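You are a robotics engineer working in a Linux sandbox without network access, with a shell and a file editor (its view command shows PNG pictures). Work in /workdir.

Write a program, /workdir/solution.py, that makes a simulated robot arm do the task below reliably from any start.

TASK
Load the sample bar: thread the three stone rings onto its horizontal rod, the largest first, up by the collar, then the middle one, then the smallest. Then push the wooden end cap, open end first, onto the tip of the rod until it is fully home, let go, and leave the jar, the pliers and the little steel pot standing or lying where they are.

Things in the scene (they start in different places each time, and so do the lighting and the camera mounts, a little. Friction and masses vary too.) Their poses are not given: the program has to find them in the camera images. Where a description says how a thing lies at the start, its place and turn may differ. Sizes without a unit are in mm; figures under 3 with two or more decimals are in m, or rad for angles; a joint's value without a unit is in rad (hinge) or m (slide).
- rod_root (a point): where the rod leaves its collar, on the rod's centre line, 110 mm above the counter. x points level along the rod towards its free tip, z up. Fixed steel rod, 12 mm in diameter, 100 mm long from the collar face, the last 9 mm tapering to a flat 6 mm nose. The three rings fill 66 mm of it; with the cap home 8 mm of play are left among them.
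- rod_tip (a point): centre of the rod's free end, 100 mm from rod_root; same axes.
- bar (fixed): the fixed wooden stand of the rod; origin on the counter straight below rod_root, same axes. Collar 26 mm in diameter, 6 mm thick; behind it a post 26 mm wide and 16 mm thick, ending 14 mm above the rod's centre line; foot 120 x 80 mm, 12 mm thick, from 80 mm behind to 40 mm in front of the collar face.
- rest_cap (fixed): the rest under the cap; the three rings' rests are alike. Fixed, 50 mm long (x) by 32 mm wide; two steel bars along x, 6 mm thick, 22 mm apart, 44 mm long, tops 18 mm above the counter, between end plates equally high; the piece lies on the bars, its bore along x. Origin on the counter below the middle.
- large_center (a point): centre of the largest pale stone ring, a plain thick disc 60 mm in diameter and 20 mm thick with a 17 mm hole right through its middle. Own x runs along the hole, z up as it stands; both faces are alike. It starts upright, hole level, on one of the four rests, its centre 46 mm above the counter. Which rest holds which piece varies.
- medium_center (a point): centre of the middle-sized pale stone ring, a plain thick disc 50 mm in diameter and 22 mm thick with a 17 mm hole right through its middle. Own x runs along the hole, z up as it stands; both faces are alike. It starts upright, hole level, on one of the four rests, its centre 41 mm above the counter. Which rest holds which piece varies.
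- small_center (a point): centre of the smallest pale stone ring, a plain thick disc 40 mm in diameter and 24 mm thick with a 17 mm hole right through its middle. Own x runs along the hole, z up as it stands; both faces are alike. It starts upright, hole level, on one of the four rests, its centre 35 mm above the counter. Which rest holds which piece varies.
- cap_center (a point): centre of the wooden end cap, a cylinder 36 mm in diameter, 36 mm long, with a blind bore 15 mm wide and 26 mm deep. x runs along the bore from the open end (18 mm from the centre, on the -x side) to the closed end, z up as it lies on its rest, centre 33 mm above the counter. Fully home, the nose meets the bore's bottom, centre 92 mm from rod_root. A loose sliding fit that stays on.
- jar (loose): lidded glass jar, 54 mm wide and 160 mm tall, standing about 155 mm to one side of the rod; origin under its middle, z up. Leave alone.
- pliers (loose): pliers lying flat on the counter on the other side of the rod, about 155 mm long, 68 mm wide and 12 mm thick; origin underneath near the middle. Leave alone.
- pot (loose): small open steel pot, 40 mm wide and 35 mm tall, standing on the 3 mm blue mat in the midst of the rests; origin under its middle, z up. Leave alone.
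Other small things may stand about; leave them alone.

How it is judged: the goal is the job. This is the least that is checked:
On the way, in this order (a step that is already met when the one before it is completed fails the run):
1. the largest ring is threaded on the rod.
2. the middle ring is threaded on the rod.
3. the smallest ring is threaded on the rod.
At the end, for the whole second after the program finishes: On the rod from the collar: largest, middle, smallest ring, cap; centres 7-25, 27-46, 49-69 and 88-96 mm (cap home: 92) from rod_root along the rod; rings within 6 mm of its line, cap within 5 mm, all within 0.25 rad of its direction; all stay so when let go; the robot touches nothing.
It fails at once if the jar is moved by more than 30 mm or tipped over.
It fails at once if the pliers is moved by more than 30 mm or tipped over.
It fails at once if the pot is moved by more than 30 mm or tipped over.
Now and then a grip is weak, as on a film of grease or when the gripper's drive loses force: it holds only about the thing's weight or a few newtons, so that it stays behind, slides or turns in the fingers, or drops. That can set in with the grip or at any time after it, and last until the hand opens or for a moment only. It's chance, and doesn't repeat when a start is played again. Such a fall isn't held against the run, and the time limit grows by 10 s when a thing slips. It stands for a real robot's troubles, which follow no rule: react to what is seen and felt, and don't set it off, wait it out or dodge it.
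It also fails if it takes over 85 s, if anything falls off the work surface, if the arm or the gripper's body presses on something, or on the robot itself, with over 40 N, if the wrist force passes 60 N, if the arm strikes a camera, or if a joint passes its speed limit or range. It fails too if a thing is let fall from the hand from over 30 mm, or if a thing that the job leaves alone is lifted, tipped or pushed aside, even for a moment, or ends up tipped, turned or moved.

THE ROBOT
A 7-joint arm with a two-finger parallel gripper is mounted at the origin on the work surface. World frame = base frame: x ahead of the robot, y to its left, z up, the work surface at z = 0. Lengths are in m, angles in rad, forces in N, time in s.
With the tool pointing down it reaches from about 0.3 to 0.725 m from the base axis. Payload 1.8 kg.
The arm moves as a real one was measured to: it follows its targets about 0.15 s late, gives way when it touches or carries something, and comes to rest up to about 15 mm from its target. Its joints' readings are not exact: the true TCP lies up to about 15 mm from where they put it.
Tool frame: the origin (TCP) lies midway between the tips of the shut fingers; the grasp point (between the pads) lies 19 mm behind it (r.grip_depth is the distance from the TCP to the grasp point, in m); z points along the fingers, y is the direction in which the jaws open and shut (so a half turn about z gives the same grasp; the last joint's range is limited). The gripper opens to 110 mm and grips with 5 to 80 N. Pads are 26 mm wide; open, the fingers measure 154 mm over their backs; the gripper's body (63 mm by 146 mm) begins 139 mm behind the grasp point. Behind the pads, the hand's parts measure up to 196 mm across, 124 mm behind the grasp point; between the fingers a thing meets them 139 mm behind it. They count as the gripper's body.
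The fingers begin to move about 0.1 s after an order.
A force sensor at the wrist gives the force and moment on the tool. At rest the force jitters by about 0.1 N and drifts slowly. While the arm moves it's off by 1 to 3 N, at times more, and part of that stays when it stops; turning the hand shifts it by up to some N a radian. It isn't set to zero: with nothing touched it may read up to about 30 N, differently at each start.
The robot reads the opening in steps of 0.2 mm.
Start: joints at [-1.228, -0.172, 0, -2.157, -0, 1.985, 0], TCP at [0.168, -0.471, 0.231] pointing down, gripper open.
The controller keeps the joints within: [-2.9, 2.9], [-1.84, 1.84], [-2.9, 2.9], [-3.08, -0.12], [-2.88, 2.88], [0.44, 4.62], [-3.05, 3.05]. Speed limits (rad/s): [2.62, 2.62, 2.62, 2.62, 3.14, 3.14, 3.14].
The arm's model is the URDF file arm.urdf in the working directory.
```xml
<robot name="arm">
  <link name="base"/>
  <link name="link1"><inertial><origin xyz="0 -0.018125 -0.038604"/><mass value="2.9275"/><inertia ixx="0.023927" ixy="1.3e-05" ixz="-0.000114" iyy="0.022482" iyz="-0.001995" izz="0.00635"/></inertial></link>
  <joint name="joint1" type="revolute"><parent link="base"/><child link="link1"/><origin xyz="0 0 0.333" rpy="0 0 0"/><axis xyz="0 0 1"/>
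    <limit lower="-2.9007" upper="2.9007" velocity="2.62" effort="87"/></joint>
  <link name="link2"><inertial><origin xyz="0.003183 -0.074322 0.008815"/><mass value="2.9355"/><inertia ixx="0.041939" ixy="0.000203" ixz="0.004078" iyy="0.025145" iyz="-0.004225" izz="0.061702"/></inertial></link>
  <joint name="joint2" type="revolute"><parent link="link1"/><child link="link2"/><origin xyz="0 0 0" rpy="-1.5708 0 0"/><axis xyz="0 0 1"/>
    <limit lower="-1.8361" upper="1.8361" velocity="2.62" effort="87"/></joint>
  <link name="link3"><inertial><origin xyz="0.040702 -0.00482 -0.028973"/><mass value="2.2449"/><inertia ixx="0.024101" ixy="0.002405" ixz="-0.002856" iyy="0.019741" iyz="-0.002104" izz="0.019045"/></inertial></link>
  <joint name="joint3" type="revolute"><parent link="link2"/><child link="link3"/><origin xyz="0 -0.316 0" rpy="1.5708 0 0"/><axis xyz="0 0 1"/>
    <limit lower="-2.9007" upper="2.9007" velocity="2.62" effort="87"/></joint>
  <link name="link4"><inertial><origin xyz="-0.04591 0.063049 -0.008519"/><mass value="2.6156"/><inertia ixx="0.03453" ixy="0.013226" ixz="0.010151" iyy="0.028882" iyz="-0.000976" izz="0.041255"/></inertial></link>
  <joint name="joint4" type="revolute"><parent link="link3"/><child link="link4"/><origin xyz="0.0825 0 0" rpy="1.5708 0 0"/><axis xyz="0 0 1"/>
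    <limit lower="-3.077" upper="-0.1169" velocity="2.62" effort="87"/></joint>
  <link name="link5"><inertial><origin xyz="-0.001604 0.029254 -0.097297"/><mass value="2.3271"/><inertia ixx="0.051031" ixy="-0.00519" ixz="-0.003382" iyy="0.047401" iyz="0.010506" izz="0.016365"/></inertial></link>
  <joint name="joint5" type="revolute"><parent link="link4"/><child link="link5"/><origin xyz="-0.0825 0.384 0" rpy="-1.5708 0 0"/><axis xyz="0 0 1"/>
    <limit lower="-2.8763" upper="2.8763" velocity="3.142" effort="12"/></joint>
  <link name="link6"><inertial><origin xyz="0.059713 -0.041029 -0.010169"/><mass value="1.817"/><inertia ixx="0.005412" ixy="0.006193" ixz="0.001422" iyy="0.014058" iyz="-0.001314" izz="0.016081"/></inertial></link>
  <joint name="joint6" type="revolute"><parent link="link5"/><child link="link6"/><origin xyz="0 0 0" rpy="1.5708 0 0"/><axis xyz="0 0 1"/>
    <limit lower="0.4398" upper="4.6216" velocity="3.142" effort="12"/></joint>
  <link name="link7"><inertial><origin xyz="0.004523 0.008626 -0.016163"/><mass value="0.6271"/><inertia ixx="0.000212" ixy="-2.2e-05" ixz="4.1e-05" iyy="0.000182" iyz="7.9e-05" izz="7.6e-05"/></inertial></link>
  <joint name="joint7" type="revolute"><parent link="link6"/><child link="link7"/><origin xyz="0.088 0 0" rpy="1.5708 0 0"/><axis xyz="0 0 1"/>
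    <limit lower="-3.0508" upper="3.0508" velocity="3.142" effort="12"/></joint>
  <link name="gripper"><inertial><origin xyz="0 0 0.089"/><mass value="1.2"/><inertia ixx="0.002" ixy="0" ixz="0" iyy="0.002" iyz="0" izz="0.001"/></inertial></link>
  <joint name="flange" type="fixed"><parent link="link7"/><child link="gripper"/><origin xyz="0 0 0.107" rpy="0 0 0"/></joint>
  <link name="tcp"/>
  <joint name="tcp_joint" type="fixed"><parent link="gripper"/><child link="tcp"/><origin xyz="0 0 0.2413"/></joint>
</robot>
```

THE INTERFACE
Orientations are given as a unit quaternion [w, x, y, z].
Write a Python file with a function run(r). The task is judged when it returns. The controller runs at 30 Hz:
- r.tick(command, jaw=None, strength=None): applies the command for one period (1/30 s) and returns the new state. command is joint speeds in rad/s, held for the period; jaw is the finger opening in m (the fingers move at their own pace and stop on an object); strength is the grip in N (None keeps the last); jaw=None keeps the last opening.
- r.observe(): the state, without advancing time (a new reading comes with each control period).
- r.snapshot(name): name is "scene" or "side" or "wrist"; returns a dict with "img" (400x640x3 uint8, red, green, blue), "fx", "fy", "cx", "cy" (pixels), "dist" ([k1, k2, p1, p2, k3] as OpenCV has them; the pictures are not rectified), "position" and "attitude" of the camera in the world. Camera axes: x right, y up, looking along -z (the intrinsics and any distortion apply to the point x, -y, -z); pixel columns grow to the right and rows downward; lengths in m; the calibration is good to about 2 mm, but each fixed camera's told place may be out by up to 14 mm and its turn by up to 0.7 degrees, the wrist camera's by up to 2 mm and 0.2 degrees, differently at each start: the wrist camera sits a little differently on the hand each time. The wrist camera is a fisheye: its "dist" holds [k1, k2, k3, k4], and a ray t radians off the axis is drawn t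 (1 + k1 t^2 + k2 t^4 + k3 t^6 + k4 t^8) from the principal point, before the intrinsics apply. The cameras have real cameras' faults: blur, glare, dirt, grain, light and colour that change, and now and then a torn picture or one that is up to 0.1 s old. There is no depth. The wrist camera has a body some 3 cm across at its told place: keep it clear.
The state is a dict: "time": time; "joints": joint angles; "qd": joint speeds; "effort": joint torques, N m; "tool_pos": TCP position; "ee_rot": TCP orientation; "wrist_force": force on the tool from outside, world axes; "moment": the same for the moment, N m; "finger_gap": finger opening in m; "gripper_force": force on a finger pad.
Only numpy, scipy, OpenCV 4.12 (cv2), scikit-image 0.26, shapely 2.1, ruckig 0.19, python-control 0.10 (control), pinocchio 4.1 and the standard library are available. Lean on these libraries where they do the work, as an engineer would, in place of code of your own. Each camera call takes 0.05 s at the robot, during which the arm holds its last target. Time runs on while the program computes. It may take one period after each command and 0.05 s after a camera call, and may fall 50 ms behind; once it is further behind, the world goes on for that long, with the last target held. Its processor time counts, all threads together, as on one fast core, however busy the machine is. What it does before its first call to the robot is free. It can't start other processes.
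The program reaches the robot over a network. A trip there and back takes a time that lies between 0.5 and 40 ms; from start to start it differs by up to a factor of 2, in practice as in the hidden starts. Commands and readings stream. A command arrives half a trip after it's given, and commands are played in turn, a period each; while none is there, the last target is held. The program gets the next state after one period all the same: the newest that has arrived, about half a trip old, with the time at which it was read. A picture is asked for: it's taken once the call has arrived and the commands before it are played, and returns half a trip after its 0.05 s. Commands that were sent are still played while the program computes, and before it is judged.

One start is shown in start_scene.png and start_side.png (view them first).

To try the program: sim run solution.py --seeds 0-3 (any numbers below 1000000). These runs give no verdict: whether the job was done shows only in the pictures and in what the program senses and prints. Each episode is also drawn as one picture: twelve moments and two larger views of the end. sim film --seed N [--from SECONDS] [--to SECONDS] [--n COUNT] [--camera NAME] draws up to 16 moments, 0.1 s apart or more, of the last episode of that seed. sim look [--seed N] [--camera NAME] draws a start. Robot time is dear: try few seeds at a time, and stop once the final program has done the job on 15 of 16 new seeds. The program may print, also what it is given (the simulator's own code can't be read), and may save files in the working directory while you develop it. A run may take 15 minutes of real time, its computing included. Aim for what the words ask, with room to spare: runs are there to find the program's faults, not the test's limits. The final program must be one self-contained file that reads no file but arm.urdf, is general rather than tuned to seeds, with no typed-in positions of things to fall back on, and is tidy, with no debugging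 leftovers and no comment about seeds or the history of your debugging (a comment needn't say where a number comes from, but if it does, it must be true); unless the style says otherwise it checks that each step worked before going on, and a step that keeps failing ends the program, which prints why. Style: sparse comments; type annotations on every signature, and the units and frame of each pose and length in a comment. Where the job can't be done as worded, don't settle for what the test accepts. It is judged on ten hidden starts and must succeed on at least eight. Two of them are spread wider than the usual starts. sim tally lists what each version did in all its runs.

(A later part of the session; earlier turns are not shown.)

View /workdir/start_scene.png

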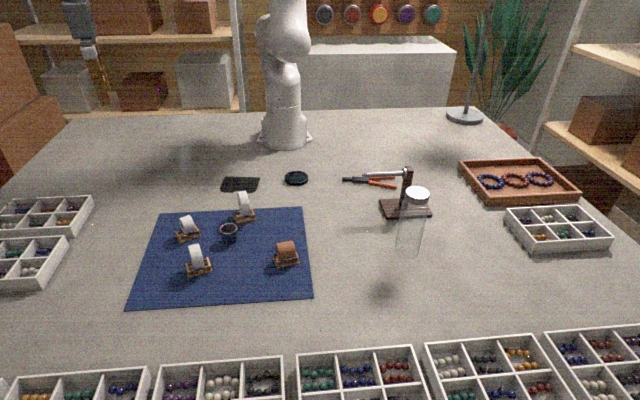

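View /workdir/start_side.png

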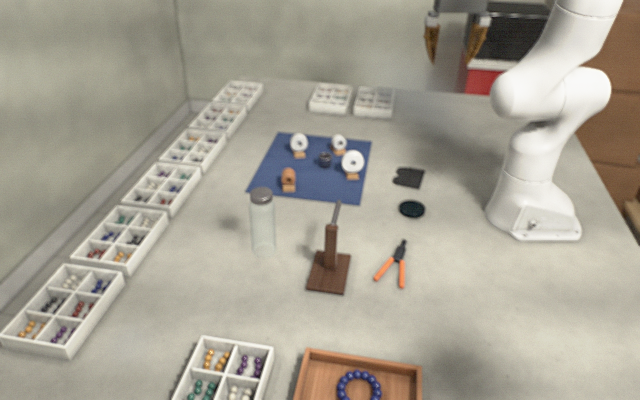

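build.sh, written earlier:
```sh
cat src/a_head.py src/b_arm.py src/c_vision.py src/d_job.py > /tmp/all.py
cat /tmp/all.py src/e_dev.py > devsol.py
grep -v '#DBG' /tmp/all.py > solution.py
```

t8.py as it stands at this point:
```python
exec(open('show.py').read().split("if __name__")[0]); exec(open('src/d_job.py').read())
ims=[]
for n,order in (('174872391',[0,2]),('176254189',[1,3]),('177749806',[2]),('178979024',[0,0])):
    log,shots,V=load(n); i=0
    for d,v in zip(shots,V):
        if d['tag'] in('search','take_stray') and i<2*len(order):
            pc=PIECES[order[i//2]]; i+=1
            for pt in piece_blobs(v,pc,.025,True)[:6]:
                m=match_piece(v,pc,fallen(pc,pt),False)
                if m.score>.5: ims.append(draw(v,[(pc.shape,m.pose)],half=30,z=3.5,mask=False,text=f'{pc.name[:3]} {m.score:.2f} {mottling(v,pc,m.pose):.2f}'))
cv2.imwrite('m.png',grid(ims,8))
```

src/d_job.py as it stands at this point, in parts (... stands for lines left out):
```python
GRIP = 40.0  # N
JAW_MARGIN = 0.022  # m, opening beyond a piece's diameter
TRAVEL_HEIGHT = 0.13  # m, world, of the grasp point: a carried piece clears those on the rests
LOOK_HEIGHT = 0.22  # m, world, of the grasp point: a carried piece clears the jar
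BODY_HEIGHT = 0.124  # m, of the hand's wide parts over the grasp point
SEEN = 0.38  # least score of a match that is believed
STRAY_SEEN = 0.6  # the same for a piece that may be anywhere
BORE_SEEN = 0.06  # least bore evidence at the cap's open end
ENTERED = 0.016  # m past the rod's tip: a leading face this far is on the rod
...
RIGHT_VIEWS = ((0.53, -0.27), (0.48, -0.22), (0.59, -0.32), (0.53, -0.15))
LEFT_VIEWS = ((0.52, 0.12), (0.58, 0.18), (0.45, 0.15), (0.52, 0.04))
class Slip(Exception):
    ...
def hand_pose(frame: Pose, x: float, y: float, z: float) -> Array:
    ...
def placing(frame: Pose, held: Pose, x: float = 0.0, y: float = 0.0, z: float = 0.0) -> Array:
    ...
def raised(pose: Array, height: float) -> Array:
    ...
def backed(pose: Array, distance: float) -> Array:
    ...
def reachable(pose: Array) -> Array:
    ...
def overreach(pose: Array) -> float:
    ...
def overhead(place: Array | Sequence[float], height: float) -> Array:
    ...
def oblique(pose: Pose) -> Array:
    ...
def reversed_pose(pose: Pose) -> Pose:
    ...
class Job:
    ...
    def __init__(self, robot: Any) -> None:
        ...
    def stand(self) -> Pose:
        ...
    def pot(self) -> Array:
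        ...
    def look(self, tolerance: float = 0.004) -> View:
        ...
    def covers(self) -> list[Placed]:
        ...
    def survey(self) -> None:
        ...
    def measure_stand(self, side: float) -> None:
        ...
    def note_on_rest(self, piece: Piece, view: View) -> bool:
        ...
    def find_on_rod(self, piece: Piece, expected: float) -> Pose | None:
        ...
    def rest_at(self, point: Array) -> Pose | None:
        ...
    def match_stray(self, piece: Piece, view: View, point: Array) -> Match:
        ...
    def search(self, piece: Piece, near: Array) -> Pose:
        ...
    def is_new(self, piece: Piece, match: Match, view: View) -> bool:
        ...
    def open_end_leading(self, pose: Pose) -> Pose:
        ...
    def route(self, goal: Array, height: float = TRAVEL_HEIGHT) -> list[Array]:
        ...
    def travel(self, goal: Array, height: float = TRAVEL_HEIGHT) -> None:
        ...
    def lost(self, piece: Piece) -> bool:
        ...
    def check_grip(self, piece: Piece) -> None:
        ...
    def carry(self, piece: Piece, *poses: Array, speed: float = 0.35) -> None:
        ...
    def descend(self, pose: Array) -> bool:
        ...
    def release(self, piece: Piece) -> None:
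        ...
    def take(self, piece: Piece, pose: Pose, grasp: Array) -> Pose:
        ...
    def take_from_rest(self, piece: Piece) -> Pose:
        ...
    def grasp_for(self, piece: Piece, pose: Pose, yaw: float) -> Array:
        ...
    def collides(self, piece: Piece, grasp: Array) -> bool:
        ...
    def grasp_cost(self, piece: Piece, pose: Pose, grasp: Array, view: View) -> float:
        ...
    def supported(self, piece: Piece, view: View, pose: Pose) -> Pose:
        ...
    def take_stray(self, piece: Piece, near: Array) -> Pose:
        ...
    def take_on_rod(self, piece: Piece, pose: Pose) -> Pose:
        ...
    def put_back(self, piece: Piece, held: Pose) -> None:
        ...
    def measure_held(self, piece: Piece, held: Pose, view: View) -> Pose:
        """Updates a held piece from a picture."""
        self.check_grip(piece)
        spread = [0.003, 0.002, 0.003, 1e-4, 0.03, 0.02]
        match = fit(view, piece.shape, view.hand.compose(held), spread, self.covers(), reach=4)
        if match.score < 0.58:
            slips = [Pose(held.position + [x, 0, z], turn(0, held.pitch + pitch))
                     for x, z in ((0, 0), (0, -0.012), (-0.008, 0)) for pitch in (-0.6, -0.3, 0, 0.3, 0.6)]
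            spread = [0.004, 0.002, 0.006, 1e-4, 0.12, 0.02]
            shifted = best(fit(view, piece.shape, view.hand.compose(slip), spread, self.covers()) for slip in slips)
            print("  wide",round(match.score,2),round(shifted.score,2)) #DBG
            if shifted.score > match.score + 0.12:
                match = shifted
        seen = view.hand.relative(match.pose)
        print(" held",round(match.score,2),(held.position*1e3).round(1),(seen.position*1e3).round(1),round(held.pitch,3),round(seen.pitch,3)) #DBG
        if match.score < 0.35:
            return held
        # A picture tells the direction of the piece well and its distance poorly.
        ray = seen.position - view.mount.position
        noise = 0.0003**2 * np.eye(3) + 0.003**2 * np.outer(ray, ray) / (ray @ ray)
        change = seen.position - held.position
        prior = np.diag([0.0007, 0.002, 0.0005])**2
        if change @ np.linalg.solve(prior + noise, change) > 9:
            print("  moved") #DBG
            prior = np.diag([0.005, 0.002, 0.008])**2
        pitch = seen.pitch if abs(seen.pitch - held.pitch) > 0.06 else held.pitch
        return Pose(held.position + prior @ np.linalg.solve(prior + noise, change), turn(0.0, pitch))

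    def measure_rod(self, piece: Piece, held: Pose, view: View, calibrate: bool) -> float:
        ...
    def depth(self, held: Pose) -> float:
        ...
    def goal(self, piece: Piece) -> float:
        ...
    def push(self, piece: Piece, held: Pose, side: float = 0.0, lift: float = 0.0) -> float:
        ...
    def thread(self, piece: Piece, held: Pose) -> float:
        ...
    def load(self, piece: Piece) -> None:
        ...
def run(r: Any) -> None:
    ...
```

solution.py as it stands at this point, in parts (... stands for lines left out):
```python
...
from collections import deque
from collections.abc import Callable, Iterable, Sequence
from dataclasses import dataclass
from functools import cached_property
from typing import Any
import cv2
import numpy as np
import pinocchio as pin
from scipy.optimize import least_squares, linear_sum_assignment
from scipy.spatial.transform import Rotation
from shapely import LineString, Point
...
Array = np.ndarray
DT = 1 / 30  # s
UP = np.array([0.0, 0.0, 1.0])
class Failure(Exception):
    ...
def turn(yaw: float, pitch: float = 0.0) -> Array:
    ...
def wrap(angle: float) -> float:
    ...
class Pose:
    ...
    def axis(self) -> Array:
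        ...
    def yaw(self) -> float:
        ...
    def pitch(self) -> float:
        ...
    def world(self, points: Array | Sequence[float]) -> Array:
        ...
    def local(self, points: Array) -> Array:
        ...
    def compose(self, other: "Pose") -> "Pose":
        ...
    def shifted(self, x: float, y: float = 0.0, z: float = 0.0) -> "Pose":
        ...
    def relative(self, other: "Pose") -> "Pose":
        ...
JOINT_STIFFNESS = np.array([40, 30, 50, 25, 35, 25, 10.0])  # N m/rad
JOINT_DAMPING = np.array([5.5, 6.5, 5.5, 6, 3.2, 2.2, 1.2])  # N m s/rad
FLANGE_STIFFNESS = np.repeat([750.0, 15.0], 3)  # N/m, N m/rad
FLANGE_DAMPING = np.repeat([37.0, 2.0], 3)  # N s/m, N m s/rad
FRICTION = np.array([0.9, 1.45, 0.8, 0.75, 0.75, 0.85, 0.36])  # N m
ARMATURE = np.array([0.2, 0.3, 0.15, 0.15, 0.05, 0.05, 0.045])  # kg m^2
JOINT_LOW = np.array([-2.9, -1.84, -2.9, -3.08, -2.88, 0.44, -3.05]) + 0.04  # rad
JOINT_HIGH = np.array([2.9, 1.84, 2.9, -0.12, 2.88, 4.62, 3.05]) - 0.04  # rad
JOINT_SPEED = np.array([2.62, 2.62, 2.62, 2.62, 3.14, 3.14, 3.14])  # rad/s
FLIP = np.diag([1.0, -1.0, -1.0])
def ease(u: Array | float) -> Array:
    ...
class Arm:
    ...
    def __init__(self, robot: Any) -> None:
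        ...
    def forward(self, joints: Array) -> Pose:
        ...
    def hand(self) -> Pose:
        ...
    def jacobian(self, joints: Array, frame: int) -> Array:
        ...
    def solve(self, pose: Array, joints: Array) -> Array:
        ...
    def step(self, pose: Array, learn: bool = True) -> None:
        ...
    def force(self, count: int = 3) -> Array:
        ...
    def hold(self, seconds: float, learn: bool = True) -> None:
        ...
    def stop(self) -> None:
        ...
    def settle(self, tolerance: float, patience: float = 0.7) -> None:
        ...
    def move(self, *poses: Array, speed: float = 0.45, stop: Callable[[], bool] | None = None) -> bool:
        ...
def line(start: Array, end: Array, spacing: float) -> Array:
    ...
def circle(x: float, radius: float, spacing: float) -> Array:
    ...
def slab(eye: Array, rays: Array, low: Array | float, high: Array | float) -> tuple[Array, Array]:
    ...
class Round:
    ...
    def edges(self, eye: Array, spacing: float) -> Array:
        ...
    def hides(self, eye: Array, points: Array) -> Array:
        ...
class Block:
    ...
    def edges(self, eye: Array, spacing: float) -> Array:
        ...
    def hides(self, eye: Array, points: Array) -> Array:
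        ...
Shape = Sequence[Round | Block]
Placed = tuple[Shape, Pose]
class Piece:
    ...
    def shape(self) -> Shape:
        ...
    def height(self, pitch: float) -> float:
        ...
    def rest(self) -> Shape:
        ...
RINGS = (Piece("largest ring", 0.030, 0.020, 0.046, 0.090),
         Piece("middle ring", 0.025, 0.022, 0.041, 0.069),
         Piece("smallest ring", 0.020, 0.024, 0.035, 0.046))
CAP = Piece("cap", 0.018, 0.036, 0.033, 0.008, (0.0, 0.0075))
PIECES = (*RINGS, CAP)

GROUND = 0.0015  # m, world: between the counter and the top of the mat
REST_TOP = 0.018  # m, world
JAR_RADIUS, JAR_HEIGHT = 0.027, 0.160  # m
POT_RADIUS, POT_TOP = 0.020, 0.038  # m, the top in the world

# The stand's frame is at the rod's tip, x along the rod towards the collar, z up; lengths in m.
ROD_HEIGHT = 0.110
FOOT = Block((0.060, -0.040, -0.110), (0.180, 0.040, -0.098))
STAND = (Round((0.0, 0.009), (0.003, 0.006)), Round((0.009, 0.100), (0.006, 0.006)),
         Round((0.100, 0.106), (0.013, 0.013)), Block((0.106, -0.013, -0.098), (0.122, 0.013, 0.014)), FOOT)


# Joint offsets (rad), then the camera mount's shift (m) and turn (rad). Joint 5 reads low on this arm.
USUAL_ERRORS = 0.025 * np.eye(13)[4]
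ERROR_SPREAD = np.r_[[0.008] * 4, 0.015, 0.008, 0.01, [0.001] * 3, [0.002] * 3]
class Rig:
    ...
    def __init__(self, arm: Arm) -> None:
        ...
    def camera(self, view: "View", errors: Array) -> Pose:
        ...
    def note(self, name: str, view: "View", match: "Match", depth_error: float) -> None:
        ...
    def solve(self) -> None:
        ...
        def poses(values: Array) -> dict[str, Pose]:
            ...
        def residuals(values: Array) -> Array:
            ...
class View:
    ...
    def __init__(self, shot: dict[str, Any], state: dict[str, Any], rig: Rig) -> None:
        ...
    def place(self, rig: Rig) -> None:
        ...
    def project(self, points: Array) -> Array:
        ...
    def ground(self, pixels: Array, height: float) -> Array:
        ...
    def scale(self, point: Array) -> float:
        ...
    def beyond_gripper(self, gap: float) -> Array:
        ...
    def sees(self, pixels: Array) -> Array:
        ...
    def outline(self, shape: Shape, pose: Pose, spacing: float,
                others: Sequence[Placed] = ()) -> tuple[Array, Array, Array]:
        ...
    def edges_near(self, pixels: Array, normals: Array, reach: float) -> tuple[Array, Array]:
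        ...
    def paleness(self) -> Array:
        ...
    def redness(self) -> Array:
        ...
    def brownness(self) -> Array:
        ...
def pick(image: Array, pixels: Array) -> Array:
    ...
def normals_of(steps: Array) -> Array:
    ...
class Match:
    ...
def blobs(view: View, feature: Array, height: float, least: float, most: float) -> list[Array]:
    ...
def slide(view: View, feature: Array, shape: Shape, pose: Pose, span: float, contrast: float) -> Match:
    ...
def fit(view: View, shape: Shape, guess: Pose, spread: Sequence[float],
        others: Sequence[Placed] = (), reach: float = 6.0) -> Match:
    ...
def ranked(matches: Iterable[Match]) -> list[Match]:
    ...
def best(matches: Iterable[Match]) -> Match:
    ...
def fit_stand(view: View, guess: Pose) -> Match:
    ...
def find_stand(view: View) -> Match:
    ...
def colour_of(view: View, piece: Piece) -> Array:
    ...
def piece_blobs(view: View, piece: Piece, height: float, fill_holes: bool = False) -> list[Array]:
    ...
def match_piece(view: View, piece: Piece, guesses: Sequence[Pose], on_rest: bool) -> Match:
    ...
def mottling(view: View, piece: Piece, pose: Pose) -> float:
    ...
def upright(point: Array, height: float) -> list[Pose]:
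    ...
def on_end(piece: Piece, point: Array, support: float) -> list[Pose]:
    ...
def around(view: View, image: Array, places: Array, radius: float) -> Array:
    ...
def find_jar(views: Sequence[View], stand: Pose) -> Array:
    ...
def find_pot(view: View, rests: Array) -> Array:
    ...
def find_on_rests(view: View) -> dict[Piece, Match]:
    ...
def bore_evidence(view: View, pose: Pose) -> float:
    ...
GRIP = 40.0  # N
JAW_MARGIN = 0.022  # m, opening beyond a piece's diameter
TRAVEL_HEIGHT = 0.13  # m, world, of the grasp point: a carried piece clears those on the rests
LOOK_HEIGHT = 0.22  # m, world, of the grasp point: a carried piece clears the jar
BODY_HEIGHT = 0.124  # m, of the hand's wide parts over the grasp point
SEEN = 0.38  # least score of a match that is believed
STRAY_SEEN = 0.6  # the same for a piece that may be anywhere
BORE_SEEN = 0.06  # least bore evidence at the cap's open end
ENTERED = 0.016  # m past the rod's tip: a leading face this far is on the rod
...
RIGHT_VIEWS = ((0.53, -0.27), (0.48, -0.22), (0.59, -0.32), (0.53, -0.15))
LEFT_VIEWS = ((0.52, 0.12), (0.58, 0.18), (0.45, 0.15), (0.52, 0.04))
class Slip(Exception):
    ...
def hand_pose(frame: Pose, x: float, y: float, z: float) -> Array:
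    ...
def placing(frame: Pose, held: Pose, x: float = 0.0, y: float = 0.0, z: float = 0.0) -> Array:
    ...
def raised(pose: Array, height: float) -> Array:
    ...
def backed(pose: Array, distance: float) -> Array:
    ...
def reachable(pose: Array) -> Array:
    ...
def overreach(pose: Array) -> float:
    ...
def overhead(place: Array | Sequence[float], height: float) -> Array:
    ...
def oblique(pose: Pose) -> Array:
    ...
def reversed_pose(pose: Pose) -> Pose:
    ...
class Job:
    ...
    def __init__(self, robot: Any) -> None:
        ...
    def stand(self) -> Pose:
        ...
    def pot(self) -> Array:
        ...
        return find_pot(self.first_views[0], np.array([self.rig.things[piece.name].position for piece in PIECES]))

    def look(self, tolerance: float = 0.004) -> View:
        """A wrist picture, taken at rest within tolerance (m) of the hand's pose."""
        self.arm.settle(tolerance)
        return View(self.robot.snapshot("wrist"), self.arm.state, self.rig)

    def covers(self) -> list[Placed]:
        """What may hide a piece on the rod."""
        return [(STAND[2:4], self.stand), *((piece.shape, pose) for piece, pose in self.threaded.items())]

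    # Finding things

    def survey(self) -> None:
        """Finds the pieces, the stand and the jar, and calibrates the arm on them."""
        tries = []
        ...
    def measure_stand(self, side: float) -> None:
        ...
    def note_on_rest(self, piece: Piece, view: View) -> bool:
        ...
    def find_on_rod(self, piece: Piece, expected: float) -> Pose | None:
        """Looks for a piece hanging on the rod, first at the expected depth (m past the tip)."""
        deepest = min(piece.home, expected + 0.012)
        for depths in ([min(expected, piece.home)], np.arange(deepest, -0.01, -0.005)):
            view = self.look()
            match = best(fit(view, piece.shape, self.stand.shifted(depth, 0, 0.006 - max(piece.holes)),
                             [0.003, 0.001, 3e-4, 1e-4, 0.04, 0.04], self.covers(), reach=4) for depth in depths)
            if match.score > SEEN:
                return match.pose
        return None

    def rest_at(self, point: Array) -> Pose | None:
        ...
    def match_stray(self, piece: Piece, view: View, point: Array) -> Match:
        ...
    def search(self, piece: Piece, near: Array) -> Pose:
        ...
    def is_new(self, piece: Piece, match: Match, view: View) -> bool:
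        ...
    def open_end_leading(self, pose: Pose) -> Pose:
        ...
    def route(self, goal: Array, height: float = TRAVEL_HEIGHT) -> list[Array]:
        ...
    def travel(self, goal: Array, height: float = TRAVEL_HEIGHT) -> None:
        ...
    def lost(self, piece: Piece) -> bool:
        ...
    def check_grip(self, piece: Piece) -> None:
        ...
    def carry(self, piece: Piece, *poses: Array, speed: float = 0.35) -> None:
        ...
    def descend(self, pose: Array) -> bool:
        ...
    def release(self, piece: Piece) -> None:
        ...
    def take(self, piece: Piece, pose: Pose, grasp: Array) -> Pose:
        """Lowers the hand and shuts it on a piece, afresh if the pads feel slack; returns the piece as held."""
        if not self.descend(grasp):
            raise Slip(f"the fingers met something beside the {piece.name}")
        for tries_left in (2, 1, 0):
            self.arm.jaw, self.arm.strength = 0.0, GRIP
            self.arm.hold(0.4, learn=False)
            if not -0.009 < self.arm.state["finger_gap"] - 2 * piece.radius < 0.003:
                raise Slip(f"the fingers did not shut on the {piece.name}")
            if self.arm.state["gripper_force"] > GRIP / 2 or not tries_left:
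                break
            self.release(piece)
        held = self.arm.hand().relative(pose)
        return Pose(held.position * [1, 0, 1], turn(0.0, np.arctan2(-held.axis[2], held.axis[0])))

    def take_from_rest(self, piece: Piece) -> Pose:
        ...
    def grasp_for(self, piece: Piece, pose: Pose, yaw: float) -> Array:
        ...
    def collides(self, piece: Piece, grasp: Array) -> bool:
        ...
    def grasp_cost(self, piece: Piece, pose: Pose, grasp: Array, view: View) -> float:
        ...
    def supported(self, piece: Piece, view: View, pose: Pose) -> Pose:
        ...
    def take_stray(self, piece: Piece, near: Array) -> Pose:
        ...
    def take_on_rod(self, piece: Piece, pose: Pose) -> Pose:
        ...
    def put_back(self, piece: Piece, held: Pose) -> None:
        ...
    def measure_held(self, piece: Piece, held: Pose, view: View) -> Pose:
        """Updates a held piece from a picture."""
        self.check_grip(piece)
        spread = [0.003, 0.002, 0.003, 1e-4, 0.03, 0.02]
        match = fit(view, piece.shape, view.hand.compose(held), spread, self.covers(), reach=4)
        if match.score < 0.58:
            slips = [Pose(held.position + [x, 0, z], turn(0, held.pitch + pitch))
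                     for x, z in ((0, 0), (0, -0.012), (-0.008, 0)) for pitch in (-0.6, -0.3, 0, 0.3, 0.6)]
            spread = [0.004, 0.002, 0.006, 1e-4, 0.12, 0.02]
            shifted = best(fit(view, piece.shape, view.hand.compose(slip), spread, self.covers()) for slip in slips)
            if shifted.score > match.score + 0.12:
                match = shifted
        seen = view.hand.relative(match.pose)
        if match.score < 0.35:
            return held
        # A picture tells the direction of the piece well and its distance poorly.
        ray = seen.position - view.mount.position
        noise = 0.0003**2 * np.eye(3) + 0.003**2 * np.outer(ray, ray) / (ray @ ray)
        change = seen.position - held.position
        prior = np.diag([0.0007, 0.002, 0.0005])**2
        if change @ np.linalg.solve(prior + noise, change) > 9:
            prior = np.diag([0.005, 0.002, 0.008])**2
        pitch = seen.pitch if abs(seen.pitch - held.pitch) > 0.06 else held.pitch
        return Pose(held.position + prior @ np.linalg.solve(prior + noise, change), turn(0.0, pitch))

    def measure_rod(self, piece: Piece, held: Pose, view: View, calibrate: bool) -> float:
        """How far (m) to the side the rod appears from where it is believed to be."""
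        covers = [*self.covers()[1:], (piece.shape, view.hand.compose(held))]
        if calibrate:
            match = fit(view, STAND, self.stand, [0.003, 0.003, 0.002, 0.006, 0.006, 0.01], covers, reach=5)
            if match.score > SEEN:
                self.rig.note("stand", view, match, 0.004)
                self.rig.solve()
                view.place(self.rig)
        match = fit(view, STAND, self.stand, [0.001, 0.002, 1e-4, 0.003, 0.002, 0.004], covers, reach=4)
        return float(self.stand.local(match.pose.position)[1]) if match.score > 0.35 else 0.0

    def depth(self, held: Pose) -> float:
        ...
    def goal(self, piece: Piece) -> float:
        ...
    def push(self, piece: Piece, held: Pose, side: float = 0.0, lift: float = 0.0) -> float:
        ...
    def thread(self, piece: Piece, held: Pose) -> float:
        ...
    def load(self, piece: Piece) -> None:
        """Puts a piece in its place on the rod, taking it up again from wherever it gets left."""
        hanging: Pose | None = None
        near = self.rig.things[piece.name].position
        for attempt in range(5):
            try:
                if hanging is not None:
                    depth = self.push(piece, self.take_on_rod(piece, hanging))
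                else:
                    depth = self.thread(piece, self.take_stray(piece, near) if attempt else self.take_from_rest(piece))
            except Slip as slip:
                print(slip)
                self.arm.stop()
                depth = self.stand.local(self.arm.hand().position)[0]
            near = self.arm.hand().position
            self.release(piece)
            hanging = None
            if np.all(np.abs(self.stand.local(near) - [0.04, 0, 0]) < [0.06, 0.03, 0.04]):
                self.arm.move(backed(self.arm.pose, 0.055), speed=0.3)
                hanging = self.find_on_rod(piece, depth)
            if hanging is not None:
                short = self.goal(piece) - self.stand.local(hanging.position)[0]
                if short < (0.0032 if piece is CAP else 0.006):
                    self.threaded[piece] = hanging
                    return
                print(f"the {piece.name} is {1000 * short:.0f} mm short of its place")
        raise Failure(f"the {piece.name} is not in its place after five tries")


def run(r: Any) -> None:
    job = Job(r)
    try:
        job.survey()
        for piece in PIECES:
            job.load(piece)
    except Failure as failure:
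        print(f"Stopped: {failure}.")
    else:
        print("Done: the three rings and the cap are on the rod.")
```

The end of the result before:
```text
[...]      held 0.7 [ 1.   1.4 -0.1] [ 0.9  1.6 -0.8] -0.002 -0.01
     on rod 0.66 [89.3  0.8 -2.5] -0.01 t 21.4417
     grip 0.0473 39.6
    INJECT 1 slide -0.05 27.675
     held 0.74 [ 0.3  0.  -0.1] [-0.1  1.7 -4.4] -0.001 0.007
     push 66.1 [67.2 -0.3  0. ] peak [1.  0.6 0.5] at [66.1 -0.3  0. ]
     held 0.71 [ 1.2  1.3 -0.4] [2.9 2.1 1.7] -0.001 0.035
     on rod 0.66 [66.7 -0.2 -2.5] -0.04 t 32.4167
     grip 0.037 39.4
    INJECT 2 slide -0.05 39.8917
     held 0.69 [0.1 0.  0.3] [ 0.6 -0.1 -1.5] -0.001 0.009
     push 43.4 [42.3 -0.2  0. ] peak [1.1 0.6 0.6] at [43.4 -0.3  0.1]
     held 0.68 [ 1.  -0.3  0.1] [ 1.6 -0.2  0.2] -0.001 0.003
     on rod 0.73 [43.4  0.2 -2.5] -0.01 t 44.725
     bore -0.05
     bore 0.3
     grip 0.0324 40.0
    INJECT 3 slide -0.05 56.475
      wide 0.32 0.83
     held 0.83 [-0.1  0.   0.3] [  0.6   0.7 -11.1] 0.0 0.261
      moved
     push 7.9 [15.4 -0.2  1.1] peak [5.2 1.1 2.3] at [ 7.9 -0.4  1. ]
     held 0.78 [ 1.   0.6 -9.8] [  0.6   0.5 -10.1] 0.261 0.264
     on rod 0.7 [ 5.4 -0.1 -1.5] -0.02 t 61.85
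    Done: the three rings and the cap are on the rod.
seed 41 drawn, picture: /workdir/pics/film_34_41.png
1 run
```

```bash
cd /workdir; python3 - <<'E'
def sub(s,a,b):
    assert a in s,a
    return s.replace(a,b)
d=open('src/d_job.py').read()
d=sub(d,'''    def covers(self) -> list[Placed]:
        """What may hide a piece on the rod."""
        return [(STAND[2:4], self.stand), *((piece.shape, pose) for piece, pose in self.threaded.items())]
''','''    def neighbours(self, piece: Piece) -> list[Placed]:
        return [(other.shape, pose) for other, pose in self.threaded.items() if other is not piece]

    def covers(self, piece: Piece) -> list[Placed]:
        """What may hide a piece on the rod: the collar, the post and the other pieces."""
        return [(STAND[2:4], self.stand), *self.neighbours(piece)]
''')
d=sub(d,"*self.covers()[1:]","*self.neighbours(piece)").replace("self.covers()","self.covers(piece)")
d=sub(d,'''            shifted = best(fit(view, piece.shape, view.hand.compose(slip), spread, self.covers(piece)) for slip in slips)
''','''            shifted = best(fit(view, piece.shape, view.hand.compose(slip), spread, self.covers(piece))
                           for slip in slips)
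''')
d=sub(d,'''after five tries")
''','''after five tries")

    def inspect(self) -> None:
        """Checks that every piece is still on the rod, and reports where."""
        for piece, last in self.threaded.items():
            pose = self.find_on_rod(piece, self.stand.local(last.position)[0])
            if pose is None:
                raise Failure(f"the {piece.name} is no longer to be seen on the rod")
            print(f"{piece.name}: centre {1000 * (ROD_LENGTH - self.stand.local(pose.position)[0]):.1f} mm from the collar")
''')
d=sub(d,'''            print(f"{piece.name}: centre {1000 * (ROD_LENGTH - self.stand.local(pose.position)[0]):.1f} mm from the collar")
''','''            distance = ROD_LENGTH - self.stand.local(pose.position)[0]  # m
            print(f"{piece.name}: centre {1000 * distance:.1f} mm from the collar")
''')
d=sub(d,"            job.load(piece)\n","            job.load(piece)\n        job.inspect()\n")
d=sub(d,'''                break
            self.release(piece)
''','''                break
            print(f"the grip on the {piece.name} is slack")
            self.release(piece)
''')
d=sub(d,'''            print("  moved") #DBG
''','''            print(f"the {piece.name} has shifted in the fingers")
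''')
open('src/d_job.py','w').write(d)
v=open('src/c_vision.py').read()
v=sub(v,"ROD_HEIGHT = 0.110\n","ROD_HEIGHT, ROD_LENGTH = 0.110, 0.100\n")
open('src/c_vision.py','w').write(v)
E
sh build.sh; awk 'length>120{print FILENAME": "FNR": "length}' solution.py; python3 -m pyflakes solution.py 2>&1 | head; sim run solution.py --seeds 100-107 | tee out1.txt
```

```text
seed 100: ran (59.73 s, 2.8 s of it while the program computed)
  peaks (forces smoothed over 0.04 s; joint_speed as a share of its limit): {'wrist_N': 8.26, 'joint_speed': 0.65}
  printed:
    largest ring: centre 10.7 mm from the collar
    middle ring: centre 31.8 mm from the collar
    smallest ring: centre 56.1 mm from the collar
    cap: centre 93.8 mm from the collar
    Done: the three rings and the cap are on the rod.
seed 101: ran (52.82 s, 1.33 s of it while the program computed)
  peaks (forces smoothed over 0.04 s; joint_speed as a share of its limit): {'wrist_N': 10.06, 'joint_speed': 0.56}
  printed:
    largest ring: centre 11.2 mm from the collar
    middle ring: centre 32.5 mm from the collar
    smallest ring: centre 56.4 mm from the collar
    cap: centre 94.2 mm from the collar
    Done: the three rings and the cap are on the rod.
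seed 102: ran (58.21 s, 1.57 s of it while the program computed)
  peaks (forces smoothed over 0.04 s; joint_speed as a share of its limit): {'wrist_N': 8.29, 'joint_speed': 0.56}
  printed:
    largest ring: centre 10.7 mm from the collar
    middle ring: centre 31.5 mm from the collar
    smallest ring: centre 56.6 mm from the collar
    cap: centre 93.3 mm from the collar
    Done: the three rings and the cap are on the rod.
seed 103: ran (56.13 s, 1.48 s of it while the program computed)
  peaks (forces smoothed over 0.04 s; joint_speed as a share of its limit): {'wrist_N': 8.5, 'joint_speed': 0.68}
  printed:
    the cap has shifted in the fingers
    largest ring: centre 11.4 mm from the collar
    middle ring: centre 32.8 mm from the collar
    smallest ring: centre 56.4 mm from the collar
    cap: centre 94.6 mm from the collar
    Done: the three rings and the cap are on the rod.
seed 104: ran (56.33 s, 1.31 s of it while the program computed)
  peaks (forces smoothed over 0.04 s; joint_speed as a share of its limit): {'wrist_N': 9.37, 'joint_speed': 0.56}
  printed:
    largest ring: centre 10.7 mm from the collar
    middle ring: centre 31.8 mm from the collar
    smallest ring: centre 55.4 mm from the collar
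    cap: centre 93.6 mm from the collar
    Done: the three rings and the cap are on the rod.
seed 105: ran (54.12 s, 1.47 s of it while the program computed)
  peaks (forces smoothed over 0.04 s; joint_speed as a share of its limit): {'wrist_N': 9.1, 'joint_speed': 0.62}
  printed:
    largest ring: centre 10.4 mm from the collar
    middle ring: centre 31.1 mm from the collar
    smallest ring: centre 56.0 mm from the collar
    cap: centre 93.8 mm from the collar
    Done: the three rings and the cap are on the rod.
seed 106: ran (57.19 s, 1.68 s of it while the program computed)
  peaks (forces smoothed over 0.04 s; joint_speed as a share of its limit): {'wrist_N': 9.01, 'joint_speed': 0.65}
  printed:
    largest ring: centre 10.4 mm from the collar
    middle ring: centre 31.5 mm from the collar
    smallest ring: centre 56.6 mm from the collar
    cap: centre 93.5 mm from the collar
    Done: the three rings and the cap are on the rod.
seed 107: ran (57.33 s, 1.81 s of it while the program computed)
  peaks (forces smoothed over 0.04 s; joint_speed as a share of its limit): {'wrist_N': 8.72, 'joint_speed': 0.64}
  printed:
    largest ring: centre 10.7 mm from the collar
    middle ring: centre 31.6 mm from the collar
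    smallest ring: centre 56.1 mm from the collar
    cap: centre 94.1 mm from the collar
    Done: the three rings and the cap are on the rod.
seed 100 drawn, picture: /workdir/pics/film_42_100.png
seed 101 drawn, picture: /workdir/pics/film_42_101.png
seed 102 drawn, picture: /workdir/pics/film_42_102.png
seed 103 drawn, picture: /workdir/pics/film_42_103.png
seed 104 drawn, picture: /workdir/pics/film_42_104.png
seed 105 drawn, picture: /workdir/pics/film_42_105.png
seed 106 drawn, picture: /workdir/pics/film_42_106.png
seed 107 drawn, picture: /workdir/pics/film_42_107.png
8 run
```

```bash
cd /workdir; cat devsol.py > inj_h.py; cat >> inj_h.py <<'E'

def _insp(s):
    for k in range(2):
        held=s.take_on_rod(CAP,s.threaded[CAP]); s.arm.hold(.3); d0=s.depth(held); z=s.arm.force(5); out=[]
        x=d0
        while x<d0+.008:
            x+=.006*DT; s.arm.step(placing(s.stand,held,x,0,-.0015),learn=False); out.append((round((s.depth(held)-d0)*1e3,2),round(float((s.arm.force(1)-z)@s.stand.axis),1)))
        print('TRAVEL mm,N',out[::3]); s.release(CAP); s.arm.move(backed(s.arm.pose,.055),speed=.3); s.threaded[CAP]=s.find_on_rod(CAP,.007)
Job.inspect=_insp
E
sim run inj_h.py --seeds 103 | tail -16
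```

```text
     held 0.68 [-0. -0.  1.] [-0.4 -0.3 -1.6] -0.0 0.023
     rod 0.47 [-0.7  0.2 -0. ] [-1.  9. -7. 24. -6. -8.]
     push 7.5 [14.3  0.2  0. ] peak [5.8 0.5 1.1] at [ 7.5 -0.3  0.7]
     held 0.61 [ 0.4 -0.5  0.8] [ 0.2 -0.3 -0.9] -0.0 0.001
     on rod 0.69 [ 5.5 -0.3 -1.5] -0.07 t 54.3
     grip 0.0335 9.7
    the grip on the cap is slack
     grip 0.0314 40.0
    TRAVEL mm,N [(-0.0, 0.1), (0.1, -1.0), (0.57, -1.5), (0.56, -1.4), (0.64, -2.2), (0.72, -2.7), (0.8, -3.2), (0.88, -4.0), (0.94, -4.3), (1.01, -5.1), (1.07, -5.6), (1.14, -6.3), (1.22, -6.9), (1.28, -7.7)]
     on rod 0.67 [ 5.8 -0.2 -1.5] -0.06 t 60.325
     grip 0.0314 40.0
    TRAVEL mm,N [(-0.0, 0.0), (0.0, -0.0), (0.15, -0.5), (0.23, -1.1), (0.32, -1.6), (0.41, -2.4), (0.47, -3.0), (0.54, -3.5), (0.61, -4.2), (0.69, -5.1), (0.74, -5.5), (0.82, -6.2), (0.89, -6.6), (0.96, -7.4)]
     on rod 0.67 [ 5.8 -0.3 -1.5] -0.06 t 65.775
    Done: the three rings and the cap are on the rod.
seed 103 drawn, picture: /workdir/pics/film_43_103.png
1 run
```

```bash
cd /workdir; md5sum solution.py; sim run solution.py --seeds 108-115 | tee out2.txt | grep -v drawn; python3 - <<'E'
import cv2,glob,numpy as np,re
F=[re.search(r'picture: (\S+)',l).group(1) for f in('out1.txt','out2.txt') for l in open(f) if 'picture' in l]
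T=[];U=[]
for f in F:
    im=cv2.imread(f); T.append(cv2.resize(im[790:1000,190:420],None,fx=1.6,fy=1.6)); U.append(np.hstack([cv2.resize(x,None,fx=1.8,fy=1.8) for x in (im[80:190,30:250],im[530:640,930:1150])]))
g=lambda I,n:np.vstack([np.hstack(I[i:i+n]) for i in range(0,16,n)])
cv2.imwrite('m.png',g(T,4)); cv2.imwrite('m2.png',g(U,2))
E
```

View /workdir/m.png

View /workdir/m2.png

```text
741fda3b2476ee21b356dd875f7e4f83  solution.py
seed 108: ran (53.28 s, 1.49 s of it while the program computed)
  peaks (forces smoothed over 0.04 s; joint_speed as a share of its limit): {'wrist_N': 8.95, 'joint_speed': 0.67}
  printed:
    largest ring: centre 10.7 mm from the collar
    middle ring: centre 31.5 mm from the collar
    smallest ring: centre 55.6 mm from the collar
    cap: centre 93.9 mm from the collar
    Done: the three rings and the cap are on the rod.
seed 109: ran (56.94 s, 1.18 s of it while the program computed)
  peaks (forces smoothed over 0.04 s; joint_speed as a share of its limit): {'wrist_N': 9.07, 'joint_speed': 0.63}
  printed:
    largest ring: centre 11.1 mm from the collar
    middle ring: centre 31.7 mm from the collar
    smallest ring: centre 56.3 mm from the collar
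    cap: centre 94.1 mm from the collar
    Done: the three rings and the cap are on the rod.
seed 110: ran (53.67 s, 1.28 s of it while the program computed)
  peaks (forces smoothed over 0.04 s; joint_speed as a share of its limit): {'wrist_N': 9.01, 'joint_speed': 0.62}
  printed:
    largest ring: centre 10.5 mm from the collar
    middle ring: centre 31.4 mm from the collar
    smallest ring: centre 55.2 mm from the collar
    cap: centre 93.5 mm from the collar
    Done: the three rings and the cap are on the rod.
seed 111: ran (51.18 s, 1.0 s of it while the program computed)
  peaks (forces smoothed over 0.04 s; joint_speed as a share of its limit): {'wrist_N': 10.3, 'joint_speed': 0.7}
  printed:
    largest ring: centre 10.9 mm from the collar
    middle ring: centre 31.8 mm from the collar
    smallest ring: centre 56.0 mm from the collar
    cap: centre 93.8 mm from the collar
    Done: the three rings and the cap are on the rod.
seed 112: ran (57.53 s, 1.12 s of it while the program computed)
  peaks (forces smoothed over 0.04 s; joint_speed as a share of its limit): {'wrist_N': 9.33, 'joint_speed': 0.68}
  printed:
    largest ring: centre 10.9 mm from the collar
    middle ring: centre 31.8 mm from the collar
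    smallest ring: centre 56.0 mm from the collar
    cap: centre 94.2 mm from the collar
    Done: the three rings and the cap are on the rod.
seed 113: ran (54.8 s, 1.43 s of it while the program computed)
  peaks (forces smoothed over 0.04 s; joint_speed as a share of its limit): {'wrist_N': 9.11, 'joint_speed': 0.63}
  printed:
    the grip on the smallest ring is slack
    largest ring: centre 10.2 mm from the collar
    middle ring: centre 31.2 mm from the collar
    smallest ring: centre 57.4 mm from the collar
    cap: centre 93.9 mm from the collar
    Done: the three rings and the cap are on the rod.
seed 114: ran (55.11 s, 1.27 s of it while the program computed)
  peaks (forces smoothed over 0.04 s; joint_speed as a share of its limit): {'wrist_N': 8.6, 'joint_speed': 0.65}
  printed:
    largest ring: centre 11.3 mm from the collar
    middle ring: centre 31.8 mm from the collar
    smallest ring: centre 55.8 mm from the collar
    cap: centre 94.7 mm from the collar
    Done: the three rings and the cap are on the rod.
seed 115: ran (55.7 s, 1.57 s of it while the program computed)
  peaks (forces smoothed over 0.04 s; joint_speed as a share of its limit): {'wrist_N': 9.33, 'joint_speed': 0.74}
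  printed:
    largest ring: centre 11.0 mm from the collar
    middle ring: centre 32.0 mm from the collar
    smallest ring: centre 57.3 mm from the collar
    cap: centre 94.5 mm from the collar
    Done: the three rings and the cap are on the rod.
8 run
```

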